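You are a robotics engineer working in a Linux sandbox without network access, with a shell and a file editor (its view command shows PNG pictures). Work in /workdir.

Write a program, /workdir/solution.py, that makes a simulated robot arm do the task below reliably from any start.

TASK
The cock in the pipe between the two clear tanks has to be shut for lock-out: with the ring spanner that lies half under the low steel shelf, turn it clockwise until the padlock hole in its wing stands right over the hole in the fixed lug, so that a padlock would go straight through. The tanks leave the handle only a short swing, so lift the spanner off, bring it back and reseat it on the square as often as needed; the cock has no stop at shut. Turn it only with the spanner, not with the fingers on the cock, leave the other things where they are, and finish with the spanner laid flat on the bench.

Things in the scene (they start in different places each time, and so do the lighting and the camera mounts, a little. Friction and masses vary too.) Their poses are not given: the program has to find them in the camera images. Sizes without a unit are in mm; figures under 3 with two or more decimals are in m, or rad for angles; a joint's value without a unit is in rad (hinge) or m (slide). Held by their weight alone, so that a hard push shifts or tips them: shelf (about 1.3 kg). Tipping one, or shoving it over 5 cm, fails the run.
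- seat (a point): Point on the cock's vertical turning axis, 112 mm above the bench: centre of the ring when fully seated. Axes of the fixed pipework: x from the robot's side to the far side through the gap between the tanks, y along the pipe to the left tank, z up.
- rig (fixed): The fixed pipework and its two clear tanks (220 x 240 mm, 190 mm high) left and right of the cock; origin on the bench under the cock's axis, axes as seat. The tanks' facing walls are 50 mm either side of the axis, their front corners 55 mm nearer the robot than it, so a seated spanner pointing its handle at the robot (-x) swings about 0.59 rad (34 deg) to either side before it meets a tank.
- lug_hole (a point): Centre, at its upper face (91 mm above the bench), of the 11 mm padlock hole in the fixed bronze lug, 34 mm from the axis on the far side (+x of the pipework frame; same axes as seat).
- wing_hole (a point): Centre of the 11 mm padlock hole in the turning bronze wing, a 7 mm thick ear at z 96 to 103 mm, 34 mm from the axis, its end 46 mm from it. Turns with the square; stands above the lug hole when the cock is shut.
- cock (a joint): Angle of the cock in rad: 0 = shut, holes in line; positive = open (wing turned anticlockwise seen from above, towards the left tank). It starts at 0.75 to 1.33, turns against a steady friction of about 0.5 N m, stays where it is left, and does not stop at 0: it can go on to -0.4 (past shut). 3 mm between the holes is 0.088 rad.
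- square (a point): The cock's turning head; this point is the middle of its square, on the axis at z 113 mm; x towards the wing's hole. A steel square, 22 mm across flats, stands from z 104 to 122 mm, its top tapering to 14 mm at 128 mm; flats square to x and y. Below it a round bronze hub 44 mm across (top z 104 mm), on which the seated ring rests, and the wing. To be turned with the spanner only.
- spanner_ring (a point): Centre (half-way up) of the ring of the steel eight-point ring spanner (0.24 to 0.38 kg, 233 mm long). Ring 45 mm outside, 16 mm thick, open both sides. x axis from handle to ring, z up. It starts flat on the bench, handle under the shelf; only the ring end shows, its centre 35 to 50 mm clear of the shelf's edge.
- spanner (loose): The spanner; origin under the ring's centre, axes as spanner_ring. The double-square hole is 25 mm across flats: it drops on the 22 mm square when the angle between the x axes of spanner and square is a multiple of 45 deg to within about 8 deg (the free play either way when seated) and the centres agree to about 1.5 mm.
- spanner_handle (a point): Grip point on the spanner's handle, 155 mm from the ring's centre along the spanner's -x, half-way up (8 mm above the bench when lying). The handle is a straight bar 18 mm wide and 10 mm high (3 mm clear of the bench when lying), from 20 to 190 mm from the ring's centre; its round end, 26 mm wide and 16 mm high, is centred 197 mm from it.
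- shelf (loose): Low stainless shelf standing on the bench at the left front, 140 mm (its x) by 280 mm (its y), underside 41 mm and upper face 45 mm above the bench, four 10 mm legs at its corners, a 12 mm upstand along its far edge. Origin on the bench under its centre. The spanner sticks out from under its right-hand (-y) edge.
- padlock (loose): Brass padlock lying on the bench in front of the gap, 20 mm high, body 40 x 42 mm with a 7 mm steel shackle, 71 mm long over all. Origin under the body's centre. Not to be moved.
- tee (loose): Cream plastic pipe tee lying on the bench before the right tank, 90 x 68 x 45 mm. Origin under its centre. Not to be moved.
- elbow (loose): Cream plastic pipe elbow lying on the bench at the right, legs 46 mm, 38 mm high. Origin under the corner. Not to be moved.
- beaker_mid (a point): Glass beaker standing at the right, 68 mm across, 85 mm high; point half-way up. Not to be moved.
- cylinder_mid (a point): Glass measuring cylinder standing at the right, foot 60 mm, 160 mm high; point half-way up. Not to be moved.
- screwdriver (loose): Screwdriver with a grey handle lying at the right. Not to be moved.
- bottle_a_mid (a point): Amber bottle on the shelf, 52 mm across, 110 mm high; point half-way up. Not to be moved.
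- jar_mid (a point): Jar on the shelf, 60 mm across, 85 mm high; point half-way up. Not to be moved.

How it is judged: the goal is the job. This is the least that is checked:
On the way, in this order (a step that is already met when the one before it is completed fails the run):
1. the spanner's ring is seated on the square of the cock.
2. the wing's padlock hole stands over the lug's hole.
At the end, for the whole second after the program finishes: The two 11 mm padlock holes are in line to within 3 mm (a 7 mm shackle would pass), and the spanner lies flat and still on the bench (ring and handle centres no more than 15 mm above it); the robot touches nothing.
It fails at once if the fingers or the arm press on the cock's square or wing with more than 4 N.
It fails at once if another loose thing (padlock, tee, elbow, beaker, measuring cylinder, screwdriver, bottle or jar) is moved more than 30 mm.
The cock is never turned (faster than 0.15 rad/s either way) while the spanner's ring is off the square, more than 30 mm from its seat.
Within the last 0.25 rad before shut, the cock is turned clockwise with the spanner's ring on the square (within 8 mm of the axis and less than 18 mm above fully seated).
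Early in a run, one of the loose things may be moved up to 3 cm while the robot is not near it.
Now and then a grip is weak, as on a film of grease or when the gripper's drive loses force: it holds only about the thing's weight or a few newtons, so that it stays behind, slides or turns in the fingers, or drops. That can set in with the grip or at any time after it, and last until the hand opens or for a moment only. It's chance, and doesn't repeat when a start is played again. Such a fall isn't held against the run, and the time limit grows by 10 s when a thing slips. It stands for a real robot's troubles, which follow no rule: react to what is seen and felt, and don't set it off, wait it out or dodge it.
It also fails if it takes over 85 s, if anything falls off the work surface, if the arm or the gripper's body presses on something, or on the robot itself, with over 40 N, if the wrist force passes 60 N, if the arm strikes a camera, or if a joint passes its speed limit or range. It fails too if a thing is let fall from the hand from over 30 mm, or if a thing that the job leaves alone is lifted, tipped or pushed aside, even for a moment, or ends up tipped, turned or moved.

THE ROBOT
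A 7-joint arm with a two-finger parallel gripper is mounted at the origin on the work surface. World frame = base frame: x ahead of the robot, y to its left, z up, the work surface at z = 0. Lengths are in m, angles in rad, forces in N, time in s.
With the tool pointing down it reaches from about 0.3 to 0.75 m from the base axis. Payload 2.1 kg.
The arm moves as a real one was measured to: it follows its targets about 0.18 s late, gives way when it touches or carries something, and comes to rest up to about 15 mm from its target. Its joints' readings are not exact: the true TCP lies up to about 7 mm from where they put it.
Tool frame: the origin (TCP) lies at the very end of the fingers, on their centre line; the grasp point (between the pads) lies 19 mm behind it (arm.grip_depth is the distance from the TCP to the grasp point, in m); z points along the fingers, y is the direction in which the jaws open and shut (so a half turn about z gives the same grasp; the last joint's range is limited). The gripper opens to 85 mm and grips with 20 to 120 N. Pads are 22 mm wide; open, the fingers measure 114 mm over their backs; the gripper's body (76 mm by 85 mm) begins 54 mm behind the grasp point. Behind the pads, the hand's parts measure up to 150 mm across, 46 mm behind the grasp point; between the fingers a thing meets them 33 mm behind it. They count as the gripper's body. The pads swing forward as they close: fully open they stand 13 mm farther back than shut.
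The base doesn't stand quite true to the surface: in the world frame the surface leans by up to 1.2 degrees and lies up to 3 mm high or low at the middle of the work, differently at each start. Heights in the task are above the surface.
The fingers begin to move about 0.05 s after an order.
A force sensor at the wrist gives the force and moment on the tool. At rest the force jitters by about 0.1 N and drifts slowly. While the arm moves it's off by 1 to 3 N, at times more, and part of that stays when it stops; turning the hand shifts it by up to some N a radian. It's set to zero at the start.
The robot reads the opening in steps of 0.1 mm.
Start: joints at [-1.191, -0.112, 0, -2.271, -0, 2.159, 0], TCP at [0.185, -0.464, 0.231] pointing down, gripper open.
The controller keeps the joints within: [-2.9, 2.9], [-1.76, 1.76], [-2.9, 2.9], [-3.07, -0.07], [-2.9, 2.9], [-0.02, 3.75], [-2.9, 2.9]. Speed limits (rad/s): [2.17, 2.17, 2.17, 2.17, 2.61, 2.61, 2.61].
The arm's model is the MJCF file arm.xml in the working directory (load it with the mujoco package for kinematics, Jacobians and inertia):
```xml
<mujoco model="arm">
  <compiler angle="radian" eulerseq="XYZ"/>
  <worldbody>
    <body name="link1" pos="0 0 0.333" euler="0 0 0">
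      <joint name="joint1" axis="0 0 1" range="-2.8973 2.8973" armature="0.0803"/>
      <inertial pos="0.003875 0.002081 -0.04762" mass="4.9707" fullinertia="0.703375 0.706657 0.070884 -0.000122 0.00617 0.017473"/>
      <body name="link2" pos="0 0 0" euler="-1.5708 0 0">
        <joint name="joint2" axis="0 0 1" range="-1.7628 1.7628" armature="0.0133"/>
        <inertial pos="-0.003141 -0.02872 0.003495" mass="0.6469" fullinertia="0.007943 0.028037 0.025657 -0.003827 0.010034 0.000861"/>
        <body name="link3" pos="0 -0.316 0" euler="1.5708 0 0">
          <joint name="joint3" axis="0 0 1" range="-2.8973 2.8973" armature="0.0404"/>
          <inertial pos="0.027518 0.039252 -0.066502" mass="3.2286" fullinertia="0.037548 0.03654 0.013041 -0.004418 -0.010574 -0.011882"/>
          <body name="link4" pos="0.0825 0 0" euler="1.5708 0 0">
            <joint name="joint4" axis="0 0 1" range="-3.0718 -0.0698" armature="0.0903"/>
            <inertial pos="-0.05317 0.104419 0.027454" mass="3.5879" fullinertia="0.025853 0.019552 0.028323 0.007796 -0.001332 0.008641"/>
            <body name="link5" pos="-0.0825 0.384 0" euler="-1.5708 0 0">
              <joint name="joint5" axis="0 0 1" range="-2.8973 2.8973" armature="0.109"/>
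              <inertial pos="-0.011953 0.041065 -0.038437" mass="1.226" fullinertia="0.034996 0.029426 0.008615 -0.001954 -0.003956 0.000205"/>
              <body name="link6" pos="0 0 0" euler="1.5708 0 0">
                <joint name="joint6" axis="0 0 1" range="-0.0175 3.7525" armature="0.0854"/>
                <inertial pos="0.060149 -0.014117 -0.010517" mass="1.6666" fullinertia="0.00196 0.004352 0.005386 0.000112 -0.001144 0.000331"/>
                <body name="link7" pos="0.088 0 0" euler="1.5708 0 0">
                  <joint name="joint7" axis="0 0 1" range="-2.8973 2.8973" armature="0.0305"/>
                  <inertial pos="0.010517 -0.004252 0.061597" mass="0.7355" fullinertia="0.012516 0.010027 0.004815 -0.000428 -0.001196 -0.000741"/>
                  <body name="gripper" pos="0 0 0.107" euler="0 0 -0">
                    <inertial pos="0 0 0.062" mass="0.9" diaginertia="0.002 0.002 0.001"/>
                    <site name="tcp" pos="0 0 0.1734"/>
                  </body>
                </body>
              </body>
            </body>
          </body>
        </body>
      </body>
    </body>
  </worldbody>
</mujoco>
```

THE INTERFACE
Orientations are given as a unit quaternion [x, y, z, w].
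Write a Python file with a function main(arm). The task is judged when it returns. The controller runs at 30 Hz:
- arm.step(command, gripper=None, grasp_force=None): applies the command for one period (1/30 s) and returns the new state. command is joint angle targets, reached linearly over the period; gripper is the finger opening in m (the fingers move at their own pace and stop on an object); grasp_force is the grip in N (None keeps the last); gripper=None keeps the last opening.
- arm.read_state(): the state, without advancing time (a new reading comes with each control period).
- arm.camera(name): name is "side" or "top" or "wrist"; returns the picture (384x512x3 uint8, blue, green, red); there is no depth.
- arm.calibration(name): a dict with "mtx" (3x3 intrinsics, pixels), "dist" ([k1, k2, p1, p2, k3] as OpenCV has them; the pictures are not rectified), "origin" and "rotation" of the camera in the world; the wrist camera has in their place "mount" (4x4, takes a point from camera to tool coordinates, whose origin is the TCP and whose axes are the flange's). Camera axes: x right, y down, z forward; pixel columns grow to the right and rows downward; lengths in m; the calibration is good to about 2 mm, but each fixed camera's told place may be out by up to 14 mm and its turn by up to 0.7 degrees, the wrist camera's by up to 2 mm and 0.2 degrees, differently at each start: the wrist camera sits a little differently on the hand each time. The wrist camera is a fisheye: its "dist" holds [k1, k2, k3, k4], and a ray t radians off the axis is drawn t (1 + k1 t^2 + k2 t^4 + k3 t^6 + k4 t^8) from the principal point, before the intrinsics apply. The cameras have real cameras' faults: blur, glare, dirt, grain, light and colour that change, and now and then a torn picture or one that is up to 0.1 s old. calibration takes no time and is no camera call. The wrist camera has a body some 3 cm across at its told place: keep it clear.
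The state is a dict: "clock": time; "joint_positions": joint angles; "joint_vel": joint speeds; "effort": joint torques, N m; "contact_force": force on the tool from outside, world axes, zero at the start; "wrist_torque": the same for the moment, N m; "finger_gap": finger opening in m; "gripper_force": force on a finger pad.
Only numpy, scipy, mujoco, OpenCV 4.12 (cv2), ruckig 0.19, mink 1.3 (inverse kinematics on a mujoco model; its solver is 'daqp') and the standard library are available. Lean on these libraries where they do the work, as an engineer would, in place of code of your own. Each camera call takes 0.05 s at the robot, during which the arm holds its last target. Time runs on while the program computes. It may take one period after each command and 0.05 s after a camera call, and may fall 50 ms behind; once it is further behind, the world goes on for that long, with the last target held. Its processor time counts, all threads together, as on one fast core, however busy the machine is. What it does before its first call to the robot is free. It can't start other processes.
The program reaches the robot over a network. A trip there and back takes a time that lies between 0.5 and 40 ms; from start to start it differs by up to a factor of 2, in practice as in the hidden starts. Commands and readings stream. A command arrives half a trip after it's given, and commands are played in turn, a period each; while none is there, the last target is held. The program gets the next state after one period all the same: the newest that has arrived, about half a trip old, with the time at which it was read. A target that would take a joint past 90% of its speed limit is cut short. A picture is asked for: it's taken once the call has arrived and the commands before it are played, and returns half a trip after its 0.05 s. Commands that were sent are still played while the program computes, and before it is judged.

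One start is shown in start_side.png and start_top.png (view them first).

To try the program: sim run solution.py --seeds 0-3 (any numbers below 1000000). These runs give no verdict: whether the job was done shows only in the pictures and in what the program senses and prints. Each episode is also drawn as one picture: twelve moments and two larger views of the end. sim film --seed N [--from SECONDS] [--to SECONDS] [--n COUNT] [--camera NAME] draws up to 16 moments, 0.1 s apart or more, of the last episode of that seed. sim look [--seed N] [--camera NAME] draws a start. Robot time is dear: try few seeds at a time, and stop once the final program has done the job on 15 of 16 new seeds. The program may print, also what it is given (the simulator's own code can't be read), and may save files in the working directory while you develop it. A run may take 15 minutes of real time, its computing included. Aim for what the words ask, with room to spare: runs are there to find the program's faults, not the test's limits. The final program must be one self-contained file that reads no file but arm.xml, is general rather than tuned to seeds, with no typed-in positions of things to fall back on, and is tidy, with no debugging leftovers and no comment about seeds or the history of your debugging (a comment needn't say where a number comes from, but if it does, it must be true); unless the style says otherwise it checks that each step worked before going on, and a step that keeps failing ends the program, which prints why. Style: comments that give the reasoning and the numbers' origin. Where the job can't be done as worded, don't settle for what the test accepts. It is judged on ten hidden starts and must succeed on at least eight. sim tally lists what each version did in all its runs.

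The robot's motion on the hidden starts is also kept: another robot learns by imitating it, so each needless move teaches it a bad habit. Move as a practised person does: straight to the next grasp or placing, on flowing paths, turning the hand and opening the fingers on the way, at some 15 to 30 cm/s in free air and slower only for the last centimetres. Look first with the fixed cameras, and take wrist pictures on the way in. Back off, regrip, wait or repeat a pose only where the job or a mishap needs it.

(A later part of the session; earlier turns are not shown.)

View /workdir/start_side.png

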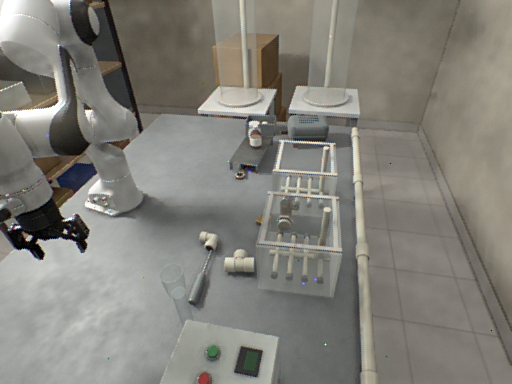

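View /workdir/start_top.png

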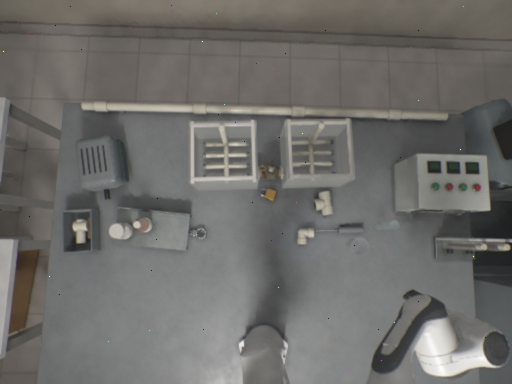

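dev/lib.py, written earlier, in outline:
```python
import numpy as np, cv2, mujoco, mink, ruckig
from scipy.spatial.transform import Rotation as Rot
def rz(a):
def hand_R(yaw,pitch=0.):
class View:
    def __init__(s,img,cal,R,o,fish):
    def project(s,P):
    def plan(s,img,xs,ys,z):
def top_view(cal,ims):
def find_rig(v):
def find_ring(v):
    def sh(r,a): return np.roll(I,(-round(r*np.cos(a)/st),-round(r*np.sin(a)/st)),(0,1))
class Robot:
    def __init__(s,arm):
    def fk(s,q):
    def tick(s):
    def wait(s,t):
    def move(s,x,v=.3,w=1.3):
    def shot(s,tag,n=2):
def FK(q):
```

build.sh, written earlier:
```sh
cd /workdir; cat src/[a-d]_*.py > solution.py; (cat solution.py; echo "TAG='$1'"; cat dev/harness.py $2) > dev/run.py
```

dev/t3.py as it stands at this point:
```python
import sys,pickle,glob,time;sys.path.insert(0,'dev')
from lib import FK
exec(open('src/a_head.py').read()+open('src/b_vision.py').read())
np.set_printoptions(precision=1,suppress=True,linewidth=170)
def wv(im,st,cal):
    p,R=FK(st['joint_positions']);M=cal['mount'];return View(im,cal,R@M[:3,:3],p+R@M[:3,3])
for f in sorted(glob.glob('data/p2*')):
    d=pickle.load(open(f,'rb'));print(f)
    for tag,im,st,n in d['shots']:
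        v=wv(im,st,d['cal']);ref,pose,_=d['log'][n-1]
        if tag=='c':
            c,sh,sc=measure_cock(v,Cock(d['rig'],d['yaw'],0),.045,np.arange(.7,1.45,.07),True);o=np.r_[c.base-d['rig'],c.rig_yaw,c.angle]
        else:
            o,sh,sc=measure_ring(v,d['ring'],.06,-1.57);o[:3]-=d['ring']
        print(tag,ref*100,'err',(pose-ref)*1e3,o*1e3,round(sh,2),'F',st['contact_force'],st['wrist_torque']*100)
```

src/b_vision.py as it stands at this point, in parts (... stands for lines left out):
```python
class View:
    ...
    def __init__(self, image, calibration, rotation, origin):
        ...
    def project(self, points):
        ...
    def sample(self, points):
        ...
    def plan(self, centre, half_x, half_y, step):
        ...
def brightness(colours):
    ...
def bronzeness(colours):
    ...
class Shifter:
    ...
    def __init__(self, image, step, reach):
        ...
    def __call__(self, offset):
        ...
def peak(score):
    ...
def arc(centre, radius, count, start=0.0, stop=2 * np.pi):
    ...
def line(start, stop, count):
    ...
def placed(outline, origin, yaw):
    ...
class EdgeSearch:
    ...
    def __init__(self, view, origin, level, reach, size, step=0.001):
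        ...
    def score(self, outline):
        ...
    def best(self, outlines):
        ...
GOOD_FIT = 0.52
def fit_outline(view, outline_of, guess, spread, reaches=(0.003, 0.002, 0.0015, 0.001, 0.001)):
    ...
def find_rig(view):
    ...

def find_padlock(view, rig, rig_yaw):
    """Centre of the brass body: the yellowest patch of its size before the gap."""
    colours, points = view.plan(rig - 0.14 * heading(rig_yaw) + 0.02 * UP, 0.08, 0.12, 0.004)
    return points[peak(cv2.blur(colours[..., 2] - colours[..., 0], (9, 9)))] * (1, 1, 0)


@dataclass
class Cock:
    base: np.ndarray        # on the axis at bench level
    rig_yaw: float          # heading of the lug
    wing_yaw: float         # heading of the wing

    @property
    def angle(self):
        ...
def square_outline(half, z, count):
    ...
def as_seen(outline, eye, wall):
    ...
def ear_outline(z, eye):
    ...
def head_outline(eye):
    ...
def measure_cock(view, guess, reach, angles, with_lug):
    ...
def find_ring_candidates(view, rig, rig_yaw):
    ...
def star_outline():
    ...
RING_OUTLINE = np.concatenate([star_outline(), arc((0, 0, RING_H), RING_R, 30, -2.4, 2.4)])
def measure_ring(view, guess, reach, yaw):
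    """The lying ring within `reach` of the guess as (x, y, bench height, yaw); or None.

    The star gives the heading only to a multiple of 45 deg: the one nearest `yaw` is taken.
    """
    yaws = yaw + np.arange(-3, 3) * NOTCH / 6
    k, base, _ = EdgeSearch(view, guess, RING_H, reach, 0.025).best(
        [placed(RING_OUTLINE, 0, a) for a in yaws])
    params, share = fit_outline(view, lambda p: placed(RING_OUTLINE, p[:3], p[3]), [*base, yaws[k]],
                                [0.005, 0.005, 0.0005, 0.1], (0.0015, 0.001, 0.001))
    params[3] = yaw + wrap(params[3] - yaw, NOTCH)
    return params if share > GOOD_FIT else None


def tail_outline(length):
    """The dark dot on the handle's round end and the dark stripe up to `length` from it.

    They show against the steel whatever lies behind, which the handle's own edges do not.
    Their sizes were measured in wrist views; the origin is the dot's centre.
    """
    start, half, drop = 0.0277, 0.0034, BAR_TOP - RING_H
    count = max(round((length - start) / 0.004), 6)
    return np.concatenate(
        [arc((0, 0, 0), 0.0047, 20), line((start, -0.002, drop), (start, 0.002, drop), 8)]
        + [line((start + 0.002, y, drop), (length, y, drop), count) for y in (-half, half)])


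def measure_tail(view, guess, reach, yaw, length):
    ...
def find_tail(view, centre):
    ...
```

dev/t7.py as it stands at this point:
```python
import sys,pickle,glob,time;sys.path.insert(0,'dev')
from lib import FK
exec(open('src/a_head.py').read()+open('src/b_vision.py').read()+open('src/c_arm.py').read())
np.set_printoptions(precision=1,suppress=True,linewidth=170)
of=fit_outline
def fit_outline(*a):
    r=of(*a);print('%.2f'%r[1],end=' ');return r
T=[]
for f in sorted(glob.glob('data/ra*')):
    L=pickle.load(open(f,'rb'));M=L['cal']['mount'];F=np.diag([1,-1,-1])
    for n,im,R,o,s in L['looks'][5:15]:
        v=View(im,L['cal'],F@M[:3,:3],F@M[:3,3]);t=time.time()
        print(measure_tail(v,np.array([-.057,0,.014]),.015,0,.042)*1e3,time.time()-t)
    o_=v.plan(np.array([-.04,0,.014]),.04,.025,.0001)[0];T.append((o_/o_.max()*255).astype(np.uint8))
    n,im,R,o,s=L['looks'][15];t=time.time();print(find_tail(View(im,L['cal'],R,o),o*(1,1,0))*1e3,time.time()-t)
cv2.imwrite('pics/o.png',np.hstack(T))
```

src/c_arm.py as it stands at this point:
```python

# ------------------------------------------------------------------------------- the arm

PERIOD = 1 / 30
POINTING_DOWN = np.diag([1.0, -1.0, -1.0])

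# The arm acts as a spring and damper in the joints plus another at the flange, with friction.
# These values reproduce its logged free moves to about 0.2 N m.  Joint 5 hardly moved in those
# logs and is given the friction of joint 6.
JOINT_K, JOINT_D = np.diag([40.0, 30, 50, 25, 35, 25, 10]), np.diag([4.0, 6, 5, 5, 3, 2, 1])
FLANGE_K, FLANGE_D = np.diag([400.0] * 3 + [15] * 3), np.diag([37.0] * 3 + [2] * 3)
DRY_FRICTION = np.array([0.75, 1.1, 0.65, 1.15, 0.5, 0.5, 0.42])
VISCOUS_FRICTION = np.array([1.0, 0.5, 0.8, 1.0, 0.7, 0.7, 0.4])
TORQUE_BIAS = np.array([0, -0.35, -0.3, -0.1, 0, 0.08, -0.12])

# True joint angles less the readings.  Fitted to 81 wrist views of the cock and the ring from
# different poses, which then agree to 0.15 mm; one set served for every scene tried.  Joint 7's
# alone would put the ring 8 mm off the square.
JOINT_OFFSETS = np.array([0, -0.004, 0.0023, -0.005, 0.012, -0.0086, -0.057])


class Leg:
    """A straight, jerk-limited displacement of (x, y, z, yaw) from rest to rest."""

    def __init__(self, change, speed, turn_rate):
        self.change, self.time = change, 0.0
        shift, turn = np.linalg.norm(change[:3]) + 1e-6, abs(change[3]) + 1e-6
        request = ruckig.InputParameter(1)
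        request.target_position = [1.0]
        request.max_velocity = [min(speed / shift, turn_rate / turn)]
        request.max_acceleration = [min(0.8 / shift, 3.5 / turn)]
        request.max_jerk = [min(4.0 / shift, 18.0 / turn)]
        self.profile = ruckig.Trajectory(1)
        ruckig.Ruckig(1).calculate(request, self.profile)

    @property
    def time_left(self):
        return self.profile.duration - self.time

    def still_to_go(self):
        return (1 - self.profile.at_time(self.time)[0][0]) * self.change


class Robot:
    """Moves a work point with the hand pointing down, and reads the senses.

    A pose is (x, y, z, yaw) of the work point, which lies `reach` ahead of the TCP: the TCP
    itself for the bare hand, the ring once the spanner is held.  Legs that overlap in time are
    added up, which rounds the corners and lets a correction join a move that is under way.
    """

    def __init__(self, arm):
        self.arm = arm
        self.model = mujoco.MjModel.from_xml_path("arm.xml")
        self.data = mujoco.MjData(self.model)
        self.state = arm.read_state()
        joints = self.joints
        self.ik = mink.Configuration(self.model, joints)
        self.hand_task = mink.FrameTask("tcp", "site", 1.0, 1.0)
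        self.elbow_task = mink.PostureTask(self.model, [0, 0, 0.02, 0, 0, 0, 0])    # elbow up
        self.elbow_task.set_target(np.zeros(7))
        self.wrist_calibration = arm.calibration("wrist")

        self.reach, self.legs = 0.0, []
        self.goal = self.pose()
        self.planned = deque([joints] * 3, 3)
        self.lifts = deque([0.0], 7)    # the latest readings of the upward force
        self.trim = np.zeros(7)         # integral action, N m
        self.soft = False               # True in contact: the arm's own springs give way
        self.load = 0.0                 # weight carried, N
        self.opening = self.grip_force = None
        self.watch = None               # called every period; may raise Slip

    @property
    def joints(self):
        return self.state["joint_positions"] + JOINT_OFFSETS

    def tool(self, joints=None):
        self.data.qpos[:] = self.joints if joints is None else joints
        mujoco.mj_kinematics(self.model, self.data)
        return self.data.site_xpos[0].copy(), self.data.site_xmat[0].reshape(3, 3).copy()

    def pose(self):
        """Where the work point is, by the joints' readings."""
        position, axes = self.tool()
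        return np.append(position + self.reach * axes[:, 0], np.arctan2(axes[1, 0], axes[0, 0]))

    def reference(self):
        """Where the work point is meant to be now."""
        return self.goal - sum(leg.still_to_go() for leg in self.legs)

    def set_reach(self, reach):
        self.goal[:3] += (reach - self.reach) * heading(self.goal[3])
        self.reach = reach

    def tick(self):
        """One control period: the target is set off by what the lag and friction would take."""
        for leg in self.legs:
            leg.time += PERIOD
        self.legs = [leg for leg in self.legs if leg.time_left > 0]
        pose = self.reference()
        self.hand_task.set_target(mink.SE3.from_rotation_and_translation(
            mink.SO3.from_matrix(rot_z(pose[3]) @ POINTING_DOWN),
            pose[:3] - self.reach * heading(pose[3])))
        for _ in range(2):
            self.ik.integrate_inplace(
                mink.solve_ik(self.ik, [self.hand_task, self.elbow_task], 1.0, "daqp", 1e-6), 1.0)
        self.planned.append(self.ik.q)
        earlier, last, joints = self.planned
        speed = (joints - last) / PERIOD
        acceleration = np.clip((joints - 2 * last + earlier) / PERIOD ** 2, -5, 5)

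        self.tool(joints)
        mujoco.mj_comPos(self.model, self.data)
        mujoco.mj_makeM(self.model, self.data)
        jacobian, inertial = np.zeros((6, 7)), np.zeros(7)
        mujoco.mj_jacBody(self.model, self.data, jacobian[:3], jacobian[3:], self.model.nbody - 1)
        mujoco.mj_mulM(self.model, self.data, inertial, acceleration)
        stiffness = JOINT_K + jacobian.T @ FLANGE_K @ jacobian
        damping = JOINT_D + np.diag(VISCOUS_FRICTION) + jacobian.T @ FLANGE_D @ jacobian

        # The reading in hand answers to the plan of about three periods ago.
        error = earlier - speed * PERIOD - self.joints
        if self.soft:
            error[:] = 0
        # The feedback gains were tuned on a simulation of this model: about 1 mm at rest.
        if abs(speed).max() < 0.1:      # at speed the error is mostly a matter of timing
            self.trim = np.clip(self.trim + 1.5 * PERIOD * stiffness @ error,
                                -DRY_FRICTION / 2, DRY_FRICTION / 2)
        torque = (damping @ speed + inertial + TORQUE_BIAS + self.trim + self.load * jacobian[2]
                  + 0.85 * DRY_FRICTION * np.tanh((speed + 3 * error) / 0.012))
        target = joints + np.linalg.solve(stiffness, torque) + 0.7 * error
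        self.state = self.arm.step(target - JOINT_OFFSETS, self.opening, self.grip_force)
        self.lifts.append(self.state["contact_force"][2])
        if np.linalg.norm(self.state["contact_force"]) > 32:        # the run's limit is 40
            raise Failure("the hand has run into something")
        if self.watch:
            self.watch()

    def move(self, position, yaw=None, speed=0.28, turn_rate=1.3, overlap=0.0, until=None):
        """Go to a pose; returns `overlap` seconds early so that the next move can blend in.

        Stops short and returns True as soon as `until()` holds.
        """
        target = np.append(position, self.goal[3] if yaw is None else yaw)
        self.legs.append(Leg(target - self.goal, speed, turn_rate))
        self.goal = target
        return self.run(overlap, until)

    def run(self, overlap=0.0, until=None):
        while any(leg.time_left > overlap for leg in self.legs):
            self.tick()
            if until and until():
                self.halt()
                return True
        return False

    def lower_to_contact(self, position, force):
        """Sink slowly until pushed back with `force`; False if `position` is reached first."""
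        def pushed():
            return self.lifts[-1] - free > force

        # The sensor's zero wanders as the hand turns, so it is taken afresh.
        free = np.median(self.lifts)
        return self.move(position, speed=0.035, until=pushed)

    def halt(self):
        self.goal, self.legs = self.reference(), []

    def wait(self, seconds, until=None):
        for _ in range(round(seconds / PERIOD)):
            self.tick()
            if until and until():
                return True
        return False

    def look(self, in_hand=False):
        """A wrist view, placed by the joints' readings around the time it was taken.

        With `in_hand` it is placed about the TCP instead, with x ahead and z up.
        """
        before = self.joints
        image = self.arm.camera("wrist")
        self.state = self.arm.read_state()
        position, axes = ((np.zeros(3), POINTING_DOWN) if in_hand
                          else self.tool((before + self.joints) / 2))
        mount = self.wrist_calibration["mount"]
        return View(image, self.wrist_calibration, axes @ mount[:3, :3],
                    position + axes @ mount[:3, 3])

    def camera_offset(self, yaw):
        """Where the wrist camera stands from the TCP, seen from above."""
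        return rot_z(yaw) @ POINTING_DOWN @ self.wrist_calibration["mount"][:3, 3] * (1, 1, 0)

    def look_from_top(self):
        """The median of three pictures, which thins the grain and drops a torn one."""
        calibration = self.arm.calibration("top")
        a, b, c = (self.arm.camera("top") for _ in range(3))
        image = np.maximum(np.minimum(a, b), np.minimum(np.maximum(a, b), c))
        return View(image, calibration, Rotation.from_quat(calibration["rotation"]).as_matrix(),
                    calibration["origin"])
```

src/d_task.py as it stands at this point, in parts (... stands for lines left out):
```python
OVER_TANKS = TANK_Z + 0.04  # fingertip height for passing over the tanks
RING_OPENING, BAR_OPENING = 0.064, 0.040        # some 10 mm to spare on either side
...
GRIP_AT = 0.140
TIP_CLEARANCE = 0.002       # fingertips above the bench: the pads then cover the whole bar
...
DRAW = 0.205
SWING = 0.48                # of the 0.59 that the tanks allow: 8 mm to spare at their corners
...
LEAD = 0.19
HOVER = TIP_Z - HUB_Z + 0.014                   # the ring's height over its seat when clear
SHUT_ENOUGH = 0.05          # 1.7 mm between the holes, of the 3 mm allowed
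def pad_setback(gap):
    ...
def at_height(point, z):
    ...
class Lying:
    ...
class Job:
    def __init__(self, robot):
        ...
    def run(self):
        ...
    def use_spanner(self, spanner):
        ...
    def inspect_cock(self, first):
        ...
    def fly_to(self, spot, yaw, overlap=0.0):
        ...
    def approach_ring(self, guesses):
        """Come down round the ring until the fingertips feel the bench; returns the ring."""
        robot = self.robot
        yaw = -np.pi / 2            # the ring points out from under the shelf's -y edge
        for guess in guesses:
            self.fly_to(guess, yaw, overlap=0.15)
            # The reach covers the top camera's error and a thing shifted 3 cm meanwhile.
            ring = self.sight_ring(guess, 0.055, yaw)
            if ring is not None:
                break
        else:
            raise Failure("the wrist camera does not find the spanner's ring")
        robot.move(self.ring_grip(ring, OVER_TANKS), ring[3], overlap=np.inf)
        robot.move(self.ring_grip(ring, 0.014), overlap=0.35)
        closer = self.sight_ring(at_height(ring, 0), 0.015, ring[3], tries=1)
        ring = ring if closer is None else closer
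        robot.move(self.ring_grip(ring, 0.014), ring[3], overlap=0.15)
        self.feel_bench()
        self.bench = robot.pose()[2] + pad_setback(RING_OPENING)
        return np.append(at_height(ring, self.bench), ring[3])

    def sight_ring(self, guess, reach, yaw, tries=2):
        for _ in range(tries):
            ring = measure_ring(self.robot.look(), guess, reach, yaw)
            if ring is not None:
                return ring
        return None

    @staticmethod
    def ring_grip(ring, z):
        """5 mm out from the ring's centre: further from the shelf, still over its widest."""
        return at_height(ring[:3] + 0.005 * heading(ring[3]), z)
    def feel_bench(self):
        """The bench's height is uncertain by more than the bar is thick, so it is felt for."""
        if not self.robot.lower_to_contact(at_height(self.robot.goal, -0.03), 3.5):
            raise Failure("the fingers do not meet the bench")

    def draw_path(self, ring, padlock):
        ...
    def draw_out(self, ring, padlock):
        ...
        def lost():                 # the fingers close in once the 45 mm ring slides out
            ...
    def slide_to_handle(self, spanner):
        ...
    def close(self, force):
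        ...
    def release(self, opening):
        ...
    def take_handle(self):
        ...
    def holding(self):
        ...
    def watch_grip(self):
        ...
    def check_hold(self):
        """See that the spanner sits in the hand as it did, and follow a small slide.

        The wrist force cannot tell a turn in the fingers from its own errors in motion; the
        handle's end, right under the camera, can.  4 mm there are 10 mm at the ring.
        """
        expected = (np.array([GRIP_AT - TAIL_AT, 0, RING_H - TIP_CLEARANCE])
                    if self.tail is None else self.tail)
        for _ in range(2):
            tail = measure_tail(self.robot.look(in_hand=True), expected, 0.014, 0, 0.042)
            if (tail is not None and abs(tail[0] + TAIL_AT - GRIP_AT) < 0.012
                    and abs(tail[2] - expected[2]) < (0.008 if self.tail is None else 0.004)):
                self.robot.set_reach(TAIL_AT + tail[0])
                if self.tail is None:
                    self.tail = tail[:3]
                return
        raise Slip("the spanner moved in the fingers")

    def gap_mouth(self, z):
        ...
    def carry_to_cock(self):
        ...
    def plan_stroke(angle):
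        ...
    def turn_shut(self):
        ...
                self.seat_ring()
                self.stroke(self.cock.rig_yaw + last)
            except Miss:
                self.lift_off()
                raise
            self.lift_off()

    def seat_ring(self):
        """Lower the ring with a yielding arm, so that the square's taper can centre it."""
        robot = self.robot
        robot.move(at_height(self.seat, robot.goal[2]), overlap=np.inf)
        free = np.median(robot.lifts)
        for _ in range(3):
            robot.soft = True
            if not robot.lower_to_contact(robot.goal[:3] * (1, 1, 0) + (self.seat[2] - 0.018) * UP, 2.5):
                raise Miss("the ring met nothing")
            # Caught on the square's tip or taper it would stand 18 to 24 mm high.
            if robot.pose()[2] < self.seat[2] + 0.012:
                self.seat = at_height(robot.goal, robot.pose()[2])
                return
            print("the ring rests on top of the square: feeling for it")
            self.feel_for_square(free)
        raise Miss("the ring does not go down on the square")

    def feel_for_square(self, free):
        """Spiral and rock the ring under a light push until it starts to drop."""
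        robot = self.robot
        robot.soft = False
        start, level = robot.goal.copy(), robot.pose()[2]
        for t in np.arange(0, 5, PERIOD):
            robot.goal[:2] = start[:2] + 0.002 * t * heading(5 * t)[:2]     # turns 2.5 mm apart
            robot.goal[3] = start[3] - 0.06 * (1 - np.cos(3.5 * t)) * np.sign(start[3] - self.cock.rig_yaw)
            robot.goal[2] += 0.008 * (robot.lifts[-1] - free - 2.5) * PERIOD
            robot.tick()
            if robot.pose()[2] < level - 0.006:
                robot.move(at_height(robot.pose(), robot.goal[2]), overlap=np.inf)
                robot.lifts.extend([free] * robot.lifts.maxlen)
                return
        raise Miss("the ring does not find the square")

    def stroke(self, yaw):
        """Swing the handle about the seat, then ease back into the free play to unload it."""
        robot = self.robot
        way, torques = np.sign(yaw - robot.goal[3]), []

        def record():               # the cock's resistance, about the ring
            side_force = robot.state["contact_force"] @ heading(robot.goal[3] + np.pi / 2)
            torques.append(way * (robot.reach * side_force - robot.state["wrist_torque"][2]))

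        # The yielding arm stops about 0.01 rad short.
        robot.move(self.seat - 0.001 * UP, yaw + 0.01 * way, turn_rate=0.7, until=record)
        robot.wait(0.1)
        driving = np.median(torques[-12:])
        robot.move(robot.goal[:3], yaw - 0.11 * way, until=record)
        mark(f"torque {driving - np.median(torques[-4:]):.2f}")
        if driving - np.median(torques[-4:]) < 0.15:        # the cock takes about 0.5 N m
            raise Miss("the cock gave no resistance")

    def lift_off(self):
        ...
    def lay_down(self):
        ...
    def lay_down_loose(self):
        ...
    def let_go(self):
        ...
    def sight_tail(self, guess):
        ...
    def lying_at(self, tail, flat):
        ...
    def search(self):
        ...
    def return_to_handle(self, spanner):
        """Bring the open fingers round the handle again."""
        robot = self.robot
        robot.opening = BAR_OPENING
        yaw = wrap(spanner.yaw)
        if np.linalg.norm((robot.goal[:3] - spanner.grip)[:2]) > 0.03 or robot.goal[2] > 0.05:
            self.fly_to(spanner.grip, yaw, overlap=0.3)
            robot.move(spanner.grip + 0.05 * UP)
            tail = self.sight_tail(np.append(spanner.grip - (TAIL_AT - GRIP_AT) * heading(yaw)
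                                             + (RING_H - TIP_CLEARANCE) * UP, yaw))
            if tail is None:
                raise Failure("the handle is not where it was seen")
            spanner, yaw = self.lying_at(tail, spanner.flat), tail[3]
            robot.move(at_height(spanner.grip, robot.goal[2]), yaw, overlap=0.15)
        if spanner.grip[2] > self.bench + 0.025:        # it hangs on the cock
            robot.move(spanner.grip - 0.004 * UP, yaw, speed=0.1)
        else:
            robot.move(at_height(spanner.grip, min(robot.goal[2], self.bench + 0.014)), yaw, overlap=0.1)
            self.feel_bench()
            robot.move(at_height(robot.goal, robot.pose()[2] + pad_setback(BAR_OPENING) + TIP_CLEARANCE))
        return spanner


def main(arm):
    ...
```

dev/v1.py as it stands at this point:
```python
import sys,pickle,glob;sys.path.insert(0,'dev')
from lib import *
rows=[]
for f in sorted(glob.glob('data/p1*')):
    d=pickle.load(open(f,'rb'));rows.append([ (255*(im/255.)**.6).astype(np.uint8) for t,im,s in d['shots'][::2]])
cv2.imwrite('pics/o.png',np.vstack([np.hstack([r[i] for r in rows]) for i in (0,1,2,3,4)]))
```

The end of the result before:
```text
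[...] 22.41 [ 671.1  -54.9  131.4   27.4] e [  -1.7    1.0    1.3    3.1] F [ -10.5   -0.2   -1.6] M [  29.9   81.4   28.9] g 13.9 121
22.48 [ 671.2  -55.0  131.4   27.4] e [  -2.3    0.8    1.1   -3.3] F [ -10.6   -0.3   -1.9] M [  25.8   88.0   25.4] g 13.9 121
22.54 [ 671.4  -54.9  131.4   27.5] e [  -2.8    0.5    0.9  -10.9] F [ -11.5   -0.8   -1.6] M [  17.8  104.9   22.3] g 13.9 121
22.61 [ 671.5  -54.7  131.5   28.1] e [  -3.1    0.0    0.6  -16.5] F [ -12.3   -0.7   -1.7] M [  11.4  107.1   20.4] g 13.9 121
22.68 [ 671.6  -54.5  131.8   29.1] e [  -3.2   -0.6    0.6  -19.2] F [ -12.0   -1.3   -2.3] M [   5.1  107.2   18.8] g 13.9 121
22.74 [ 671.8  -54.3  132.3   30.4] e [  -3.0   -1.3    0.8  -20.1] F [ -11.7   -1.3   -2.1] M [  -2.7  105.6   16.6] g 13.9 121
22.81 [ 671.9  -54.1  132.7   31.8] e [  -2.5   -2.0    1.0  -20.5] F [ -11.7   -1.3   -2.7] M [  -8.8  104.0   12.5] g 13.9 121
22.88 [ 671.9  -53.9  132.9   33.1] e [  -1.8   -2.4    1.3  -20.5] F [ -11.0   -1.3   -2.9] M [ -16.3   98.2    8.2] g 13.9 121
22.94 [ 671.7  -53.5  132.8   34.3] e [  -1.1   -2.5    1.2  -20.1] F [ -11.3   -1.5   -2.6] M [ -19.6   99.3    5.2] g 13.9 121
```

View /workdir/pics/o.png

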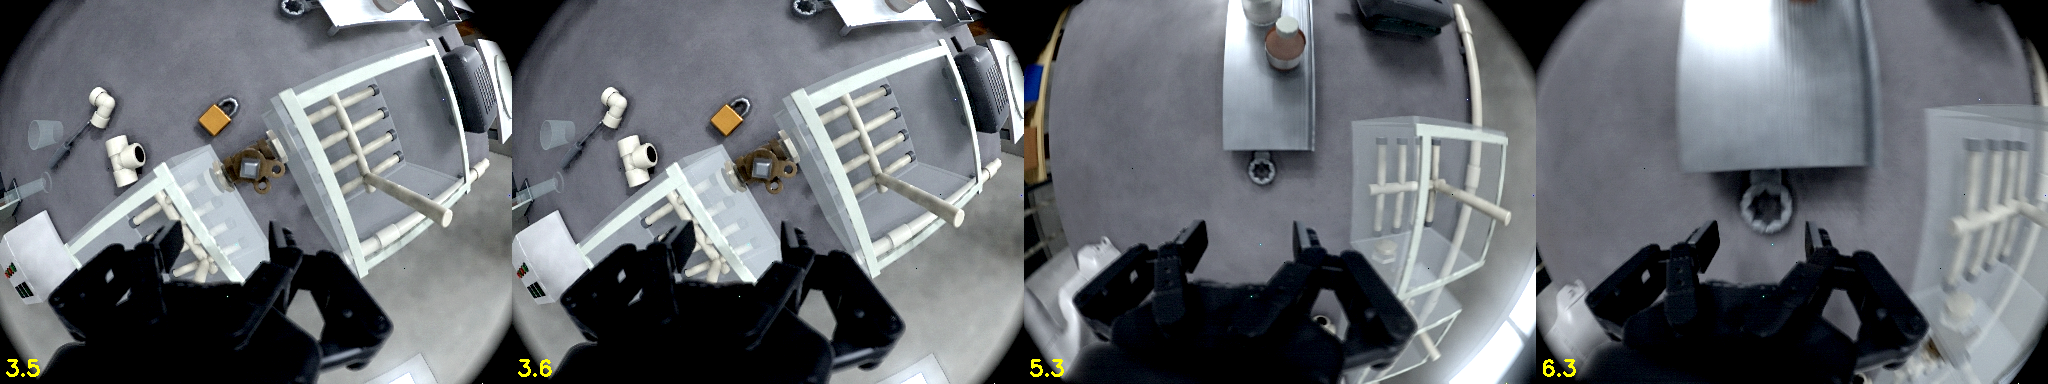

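```bash
cd /workdir; cat > dev/t8.py <<'E'
import sys,pickle,glob,time;sys.path.insert(0,'dev')
exec(open('src/a_head.py').read()+open('src/b_vision.py').read().replace('0.005, 0.005, 0.0005, 0.1','0.005, 0.005, 0.005, 0.1'))
np.set_printoptions(precision=1,suppress=True,linewidth=170)
for f,k,bench in (('ra_01551',3,.0062),('ra_84540',3,-.0003),('rb_06425',4,.0076),('rb_68366',4,.0042),('rb_84540',4,-.0004)):
    L=pickle.load(open('data/%s.pkl'%f,'rb'));n,im,R,o,s=L['looks'][k];v=View(im,L['cal'],R,o);p=L['ticks'][n-1][1]
    r=measure_ring(v,np.r_[p[:2],bench],.02,p[3]);P=r[:3]+.016*UP;P=o+(P-o)*(bench+.016-o[2])/(P[2]-o[2])
    n,im,R,o,s=L['looks'][5];
    from lib import FK
    pp,Q=FK(s['joint_positions']+[0,-0.004,0.0023,-0.005,0.012,-0.0086,-0.057]);M=L['cal']['mount'];v=View(im,L['cal'],Q@M[:3,:3],pp+Q@M[:3,3])
    t=measure_tail(v,P-.197*heading(r[3]),.01,r[3],.042)
    print(f,(r[2]-bench)*1e3,(t[2]-bench)*1e3,rot_z(-r[3])@(P-t[:3])*1e3,'tip',(pp[2]-bench)*1e3)
E
python dev/t8.py
```

```text
ra_01551 -4.148503235488779 20.008640842907912 [198.3  -1.5  -4. ] tip 2.7368042494017977
ra_84540 -4.660444129856983 21.627321638241924 [198.5  -0.9  -5.6] tip 3.1290394198940694
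Traceback (most recent call last):
  File "/workdir/dev/t8.py", line 11, in <module>
    print(f,(r[2]-bench)*1e3,(t[2]-bench)*1e3,rot_z(-r[3])@(P-t[:3])*1e3,'tip',(pp[2]-bench)*1e3)
                              ~^^^
TypeError: 'NoneType' object is not subscriptable
```

```bash
cd /workdir; python - <<'E'
s=open('src/b_vision.py').read()
s=s.replace("0.0277, 0.0034","0.0287, 0.0034").replace('0.005, 0.005, 0.0005, 0.1','0.005, 0.005, 0.008, 0.1')
open('src/b_vision.py','w').write(s)
s=open('src/c_arm.py').read()
s=s.replace('''        self.lifts = deque([0.0], 7)    # the latest readings of the upward force
''','''        self.forces = deque([np.zeros(3)] * 5, 5)       # the latest readings at the wrist
''').replace('''        self.lifts.append(self.state["contact_force"][2])
        if np.linalg.norm(self.state["contact_force"]) > 32:        # the run's limit is 40
''','''        self.forces.append(self.state["contact_force"])
        if np.linalg.norm(self.steady_force()) > 30:        # the run's limit is 40
''').replace('''    def reference(self):''','''    def steady_force(self):
        """The wrist force without its jitter and the spikes of a first touch."""
        return np.median(self.forces, 0)

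    def reference(self):''')
a=s.index("    def lower_to_contact");b=s.index("    def halt")
s=s[:a]+'''    def lower_to_contact(self, position, force):
        """Sink slowly until pushed up with `force`; False if `position` is reached first."""
        return self.move(position, speed=0.035, until=lambda: self.forces[-1][2] > force)

'''+s[b:]
open('src/c_arm.py','w').write(s)
s=open('src/d_task.py').read()
a=s.index("        for guess in guesses:");b=s.index("        self.feel_bench()\n        self.bench")
s=s[:a]+'''        for guess in guesses:
            self.fly_to(guess, yaw, overlap=0.5)
            # The picture is taken half-way down, on a line that stops short above the shelf.
            # The reach covers the top camera's error and a thing shifted 3 cm meanwhile.
            robot.move(at_height(guess, 0.07), speed=0.22, overlap=0.5)
            ring = self.sight_ring(guess, 0.055, yaw)
            if ring is not None:
                break
        else:
            raise Failure("the wrist camera does not find the spanner's ring")
        # A small correction joins the descent; a large one must be made above the shelf's level.
        above = self.ring_grip(ring, 0.07)
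        robot.move(above, ring[3], overlap=np.inf if np.linalg.norm(above - robot.goal[:3]) < 0.015 else 0.3)
        robot.move(self.ring_grip(ring, 0.016), speed=0.2, overlap=0.25)
'''+s[b:]
s=s.replace('''    def sight_ring(self, guess, reach, yaw, tries=2):
        for _ in range(tries):
            ring = measure_ring(self.robot.look(), guess, reach, yaw)
            if ring is not None:
                return ring
''','''    def sight_ring(self, guess, reach, yaw):
        """Look for the ring; if the picture is a bad one, again from rest."""
        for _ in range(3):
            ring = measure_ring(self.robot.look(), guess, reach, yaw)
            if ring is not None:
                return ring
            self.robot.run()
''').replace("-0.03), 3.5):","-0.03), 4):")
a=s.index("    def seat_ring");b=s.index("    def stroke")
s=s[:a]+'''    def seat_ring(self):
        """Lower the ring under a light push, giving way to the side as the taper leads it.

        If it comes to rest on top of the square, it is spiralled and rocked until it drops.
        """
        robot = self.robot
        robot.move(at_height(self.seat, robot.goal[2]), overlap=np.inf)
        robot.soft = True
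        velocity, heights, caught = np.zeros(3), deque(maxlen=8), None
        for tick in range(round(9 / PERIOD)):
            # The sensor's zero wanders as the hand turns: it is taken in the first, free 6 mm.
            if tick <= 7:
                free = robot.steady_force()
            force = robot.forces[-1] - free
            side = np.linalg.norm(force[:2])
            # 4 mm/s per N is well inside what an arm of 1 N/mm with 0.1 s of delay keeps stable.
            wanted = np.append(0.004 * force[:2] * max(0, 1 - 0.7 / (side + 1e-6)),
                               -0.035 * np.clip(1 - force[2] / 3.5, -0.3, 1))
            velocity += 0.5 * (wanted - velocity)
            robot.goal[:3] += velocity * PERIOD
            if caught is not None:
                t = (tick - caught[0]) * PERIOD
                robot.goal += search_pattern(t) - search_pattern(t - PERIOD)
            robot.tick()

            heights.append(robot.pose()[2])
            resting = force[2] > 2 and side < 1.5 and tick > 8 and heights[0] - heights[-1] < 0.001
            # On the square's tip or taper the ring would stand 18 to 24 mm above its seat.
            if resting and heights[-1] < self.seat[2] + 0.012:
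                self.seat = at_height(robot.goal, heights[-1])
                return
            if heights[-1] < self.seat[2] - 0.018:
                raise Miss("the ring went down beside the square")
            if resting and caught is None:
                print("the ring rests on top of the square: feeling for it")
                caught = tick, heights[-1]
            elif caught is not None and heights[-1] < caught[1] - 0.003:
                caught = None
        raise Miss("the ring does not go down on the square")

'''+s[b:]
s=s.replace('''@dataclass
class Lying''','''def search_pattern(t):
    """A spiral with turns 4 mm apart (the taper catches 5 mm), rocked by half the free play."""
    return np.append(0.003 * t * heading(4.7 * t), 0.07 * np.sin(3 * t))


@dataclass
class Lying''')
s=s.replace("self.robot.set_reach(TAIL_AT + tail[0])","self.robot.set_reach(TAIL_AT + tail[0] + REACH_BIAS)").replace("HOVER =","REACH_BIAS = 0.002          # the taper showed the ring this much further out than the dot implies\nHOVER =",1)
open('src/d_task.py','w').write(s)
E
cat > dev/endv.py <<'E'
import sys,pickle,glob;sys.path.insert(0,'dev')
exec(open('src/a_head.py').read()+open('src/b_vision.py').read())
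of=fit_outline;last=[0]
def fit_outline(v,fn,*a):
    r=of(v,fn,*a);last[0]=(fn(r[0]),r[1]);return r
T=[]
for f in sorted(sum([glob.glob(a) for a in sys.argv[1:]],[])):
    L=pickle.load(open(f,'rb'));vs=[View(im,L['cal'],R,o) for n,im,R,o,s in L['looks']]
    if len(vs)<8:continue
    rig,yaw=find_rig(View(L['top'][0][0],L['top'][0][1],Rotation.from_quat(L['top'][0][1]['rotation']).as_matrix(),L['top'][0][1]['origin']))
    c=measure_cock(vs[0],Cock(rig,yaw,0),.045,np.arange(.68,1.45,.08),True) or measure_cock(vs[1],Cock(rig,yaw,0),.045,np.arange(.68,1.45,.08),True);v=vs[-1];e=measure_cock(v,c,.012,np.arange(-.45,1.45,.08),False)
    g=(np.mgrid[0:320,0:320]-160)*-.00025;P=np.dstack([g[0]+.015,g[1],0*g[0]])@rot_z(c.rig_yaw).T+(e or c).base+WING_Z*UP
    o=v.sample(P);o=np.ascontiguousarray((255*np.clip(o/np.percentile(o,99),0,1)**.8).astype(np.uint8));cv2.line(o,(160,0),(160,40),(0,255,0),1)
    cv2.putText(o,'%s %.3f s%.2f'%(f[5:-4],e.angle if e else 9,last[0][1]),(3,312),0,.55,(0,255,255),1);T.append(o)
while len(T)%4:T.append(T[0]*0)
cv2.imwrite('pics/o.png',np.vstack([np.hstack(T[i:i+4]) for i in range(0,len(T),4)]))
E
sh dev/build.sh c; sim run dev/run.py --seeds 0,1,6,7 | grep -v drawn; python dev/endv.py 'data/r[bc]_*'
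```

View /workdir/pics/o.png

```text
seed 0: ran (34.6 s)
  peaks (forces smoothed over 0.04 s; joint_speed as a share of its limit): {'wrist_N': 27.29, 'joint_speed': 0.71}
  printed:
    data/rc_06425.pkl
    the cock stands at 1.212 rad
    the spanner moved in the fingers at 11.1 s
    the cock stands at -0.012 rad
    shut: the holes are 0.4 mm apart and the spanner lies on the bench
    5:0.80 5:0.76 4:0.72 ring-top [-3.0, -8.3] ring [460.4, 248.3, 7.6, -1504.5] cock [671.4, -53.4, 2.1, -93.4] bend 0.00 4:0.64 tail [-56.9, 2.0, 17.4] seat [0.3, 1.0, 1.0] torque 0.49 seat [0.4, 0.8, 1.1] torque 0.53 5:0.74 5:0.73
seed 1: ran (30.83 s)
  peaks (forces smoothed over 0.04 s; joint_speed as a share of its limit): {'wrist_N': 17.08, 'joint_speed': 0.68}
  printed:
    data/rc_34347.pkl
    the cock stands at 0.924 rad
    the cock stands at 0.015 rad
    shut: the holes are 0.5 mm apart and the spanner lies on the bench
    5:0.64 5:0.64 4:0.88 ring-top [-3.6, 0.5] ring [423.3, 260.2, 4.4, -1587.0] cock [664.9, 69.7, -1.3, 95.6] bend 0.00 4:0.82 tail [-61.2, 0.1, 17.3] seat [1.3, 1.0, 2.9] torque 0.50 seat [1.5, 0.6, 2.7] torque 0.47 5:0.55 5:0.60
seed 6: ran (31.9 s)
  peaks (forces smoothed over 0.04 s; joint_speed as a share of its limit): {'wrist_N': 18.19, 'joint_speed': 0.71}
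  printed:
    data/rc_82798.pkl
    the cock stands at 1.311 rad
    the cock stands at -0.013 rad
    shut: the holes are 0.4 mm apart and the spanner lies on the bench
    5:0.69 5:0.73 4:0.76 ring-top [-0.2, -4.4] ring [438.3, 241.2, 7.5, -1615.2] cock [666.5, -38.4, 0.9, -15.3] bend 0.00 4:0.81 tail [-61.0, 2.1, 16.9] seat [-0.3, 0.4, 3.9] torque 0.47 seat [-0.1, -1.2, 4.3] torque 0.52 5:0.61 5:0.66
seed 7: ran (30.16 s)
  peaks (forces smoothed over 0.04 s; joint_speed as a share of its limit): {'wrist_N': 18.33, 'joint_speed': 0.65}
  printed:
    data/rc_60797.pkl
    the cock stands at 0.909 rad
    the cock stands at 0.016 rad
    shut: the holes are 0.5 mm apart and the spanner lies on the bench
    5:0.76 5:0.81 4:0.90 ring-top [-1.5, 1.2] ring [456.7, 212.1, 6.1, -1561.7] cock [668.2, 59.0, 5.7, -44.9] bend -0.02 4:0.68 tail [-61.2, 0.3, 14.4] seat [1.0, 1.0, 3.1] torque 0.48 seat [1.1, 0.2, 2.8] torque 0.54 5:0.73 5:0.69
4 run
```

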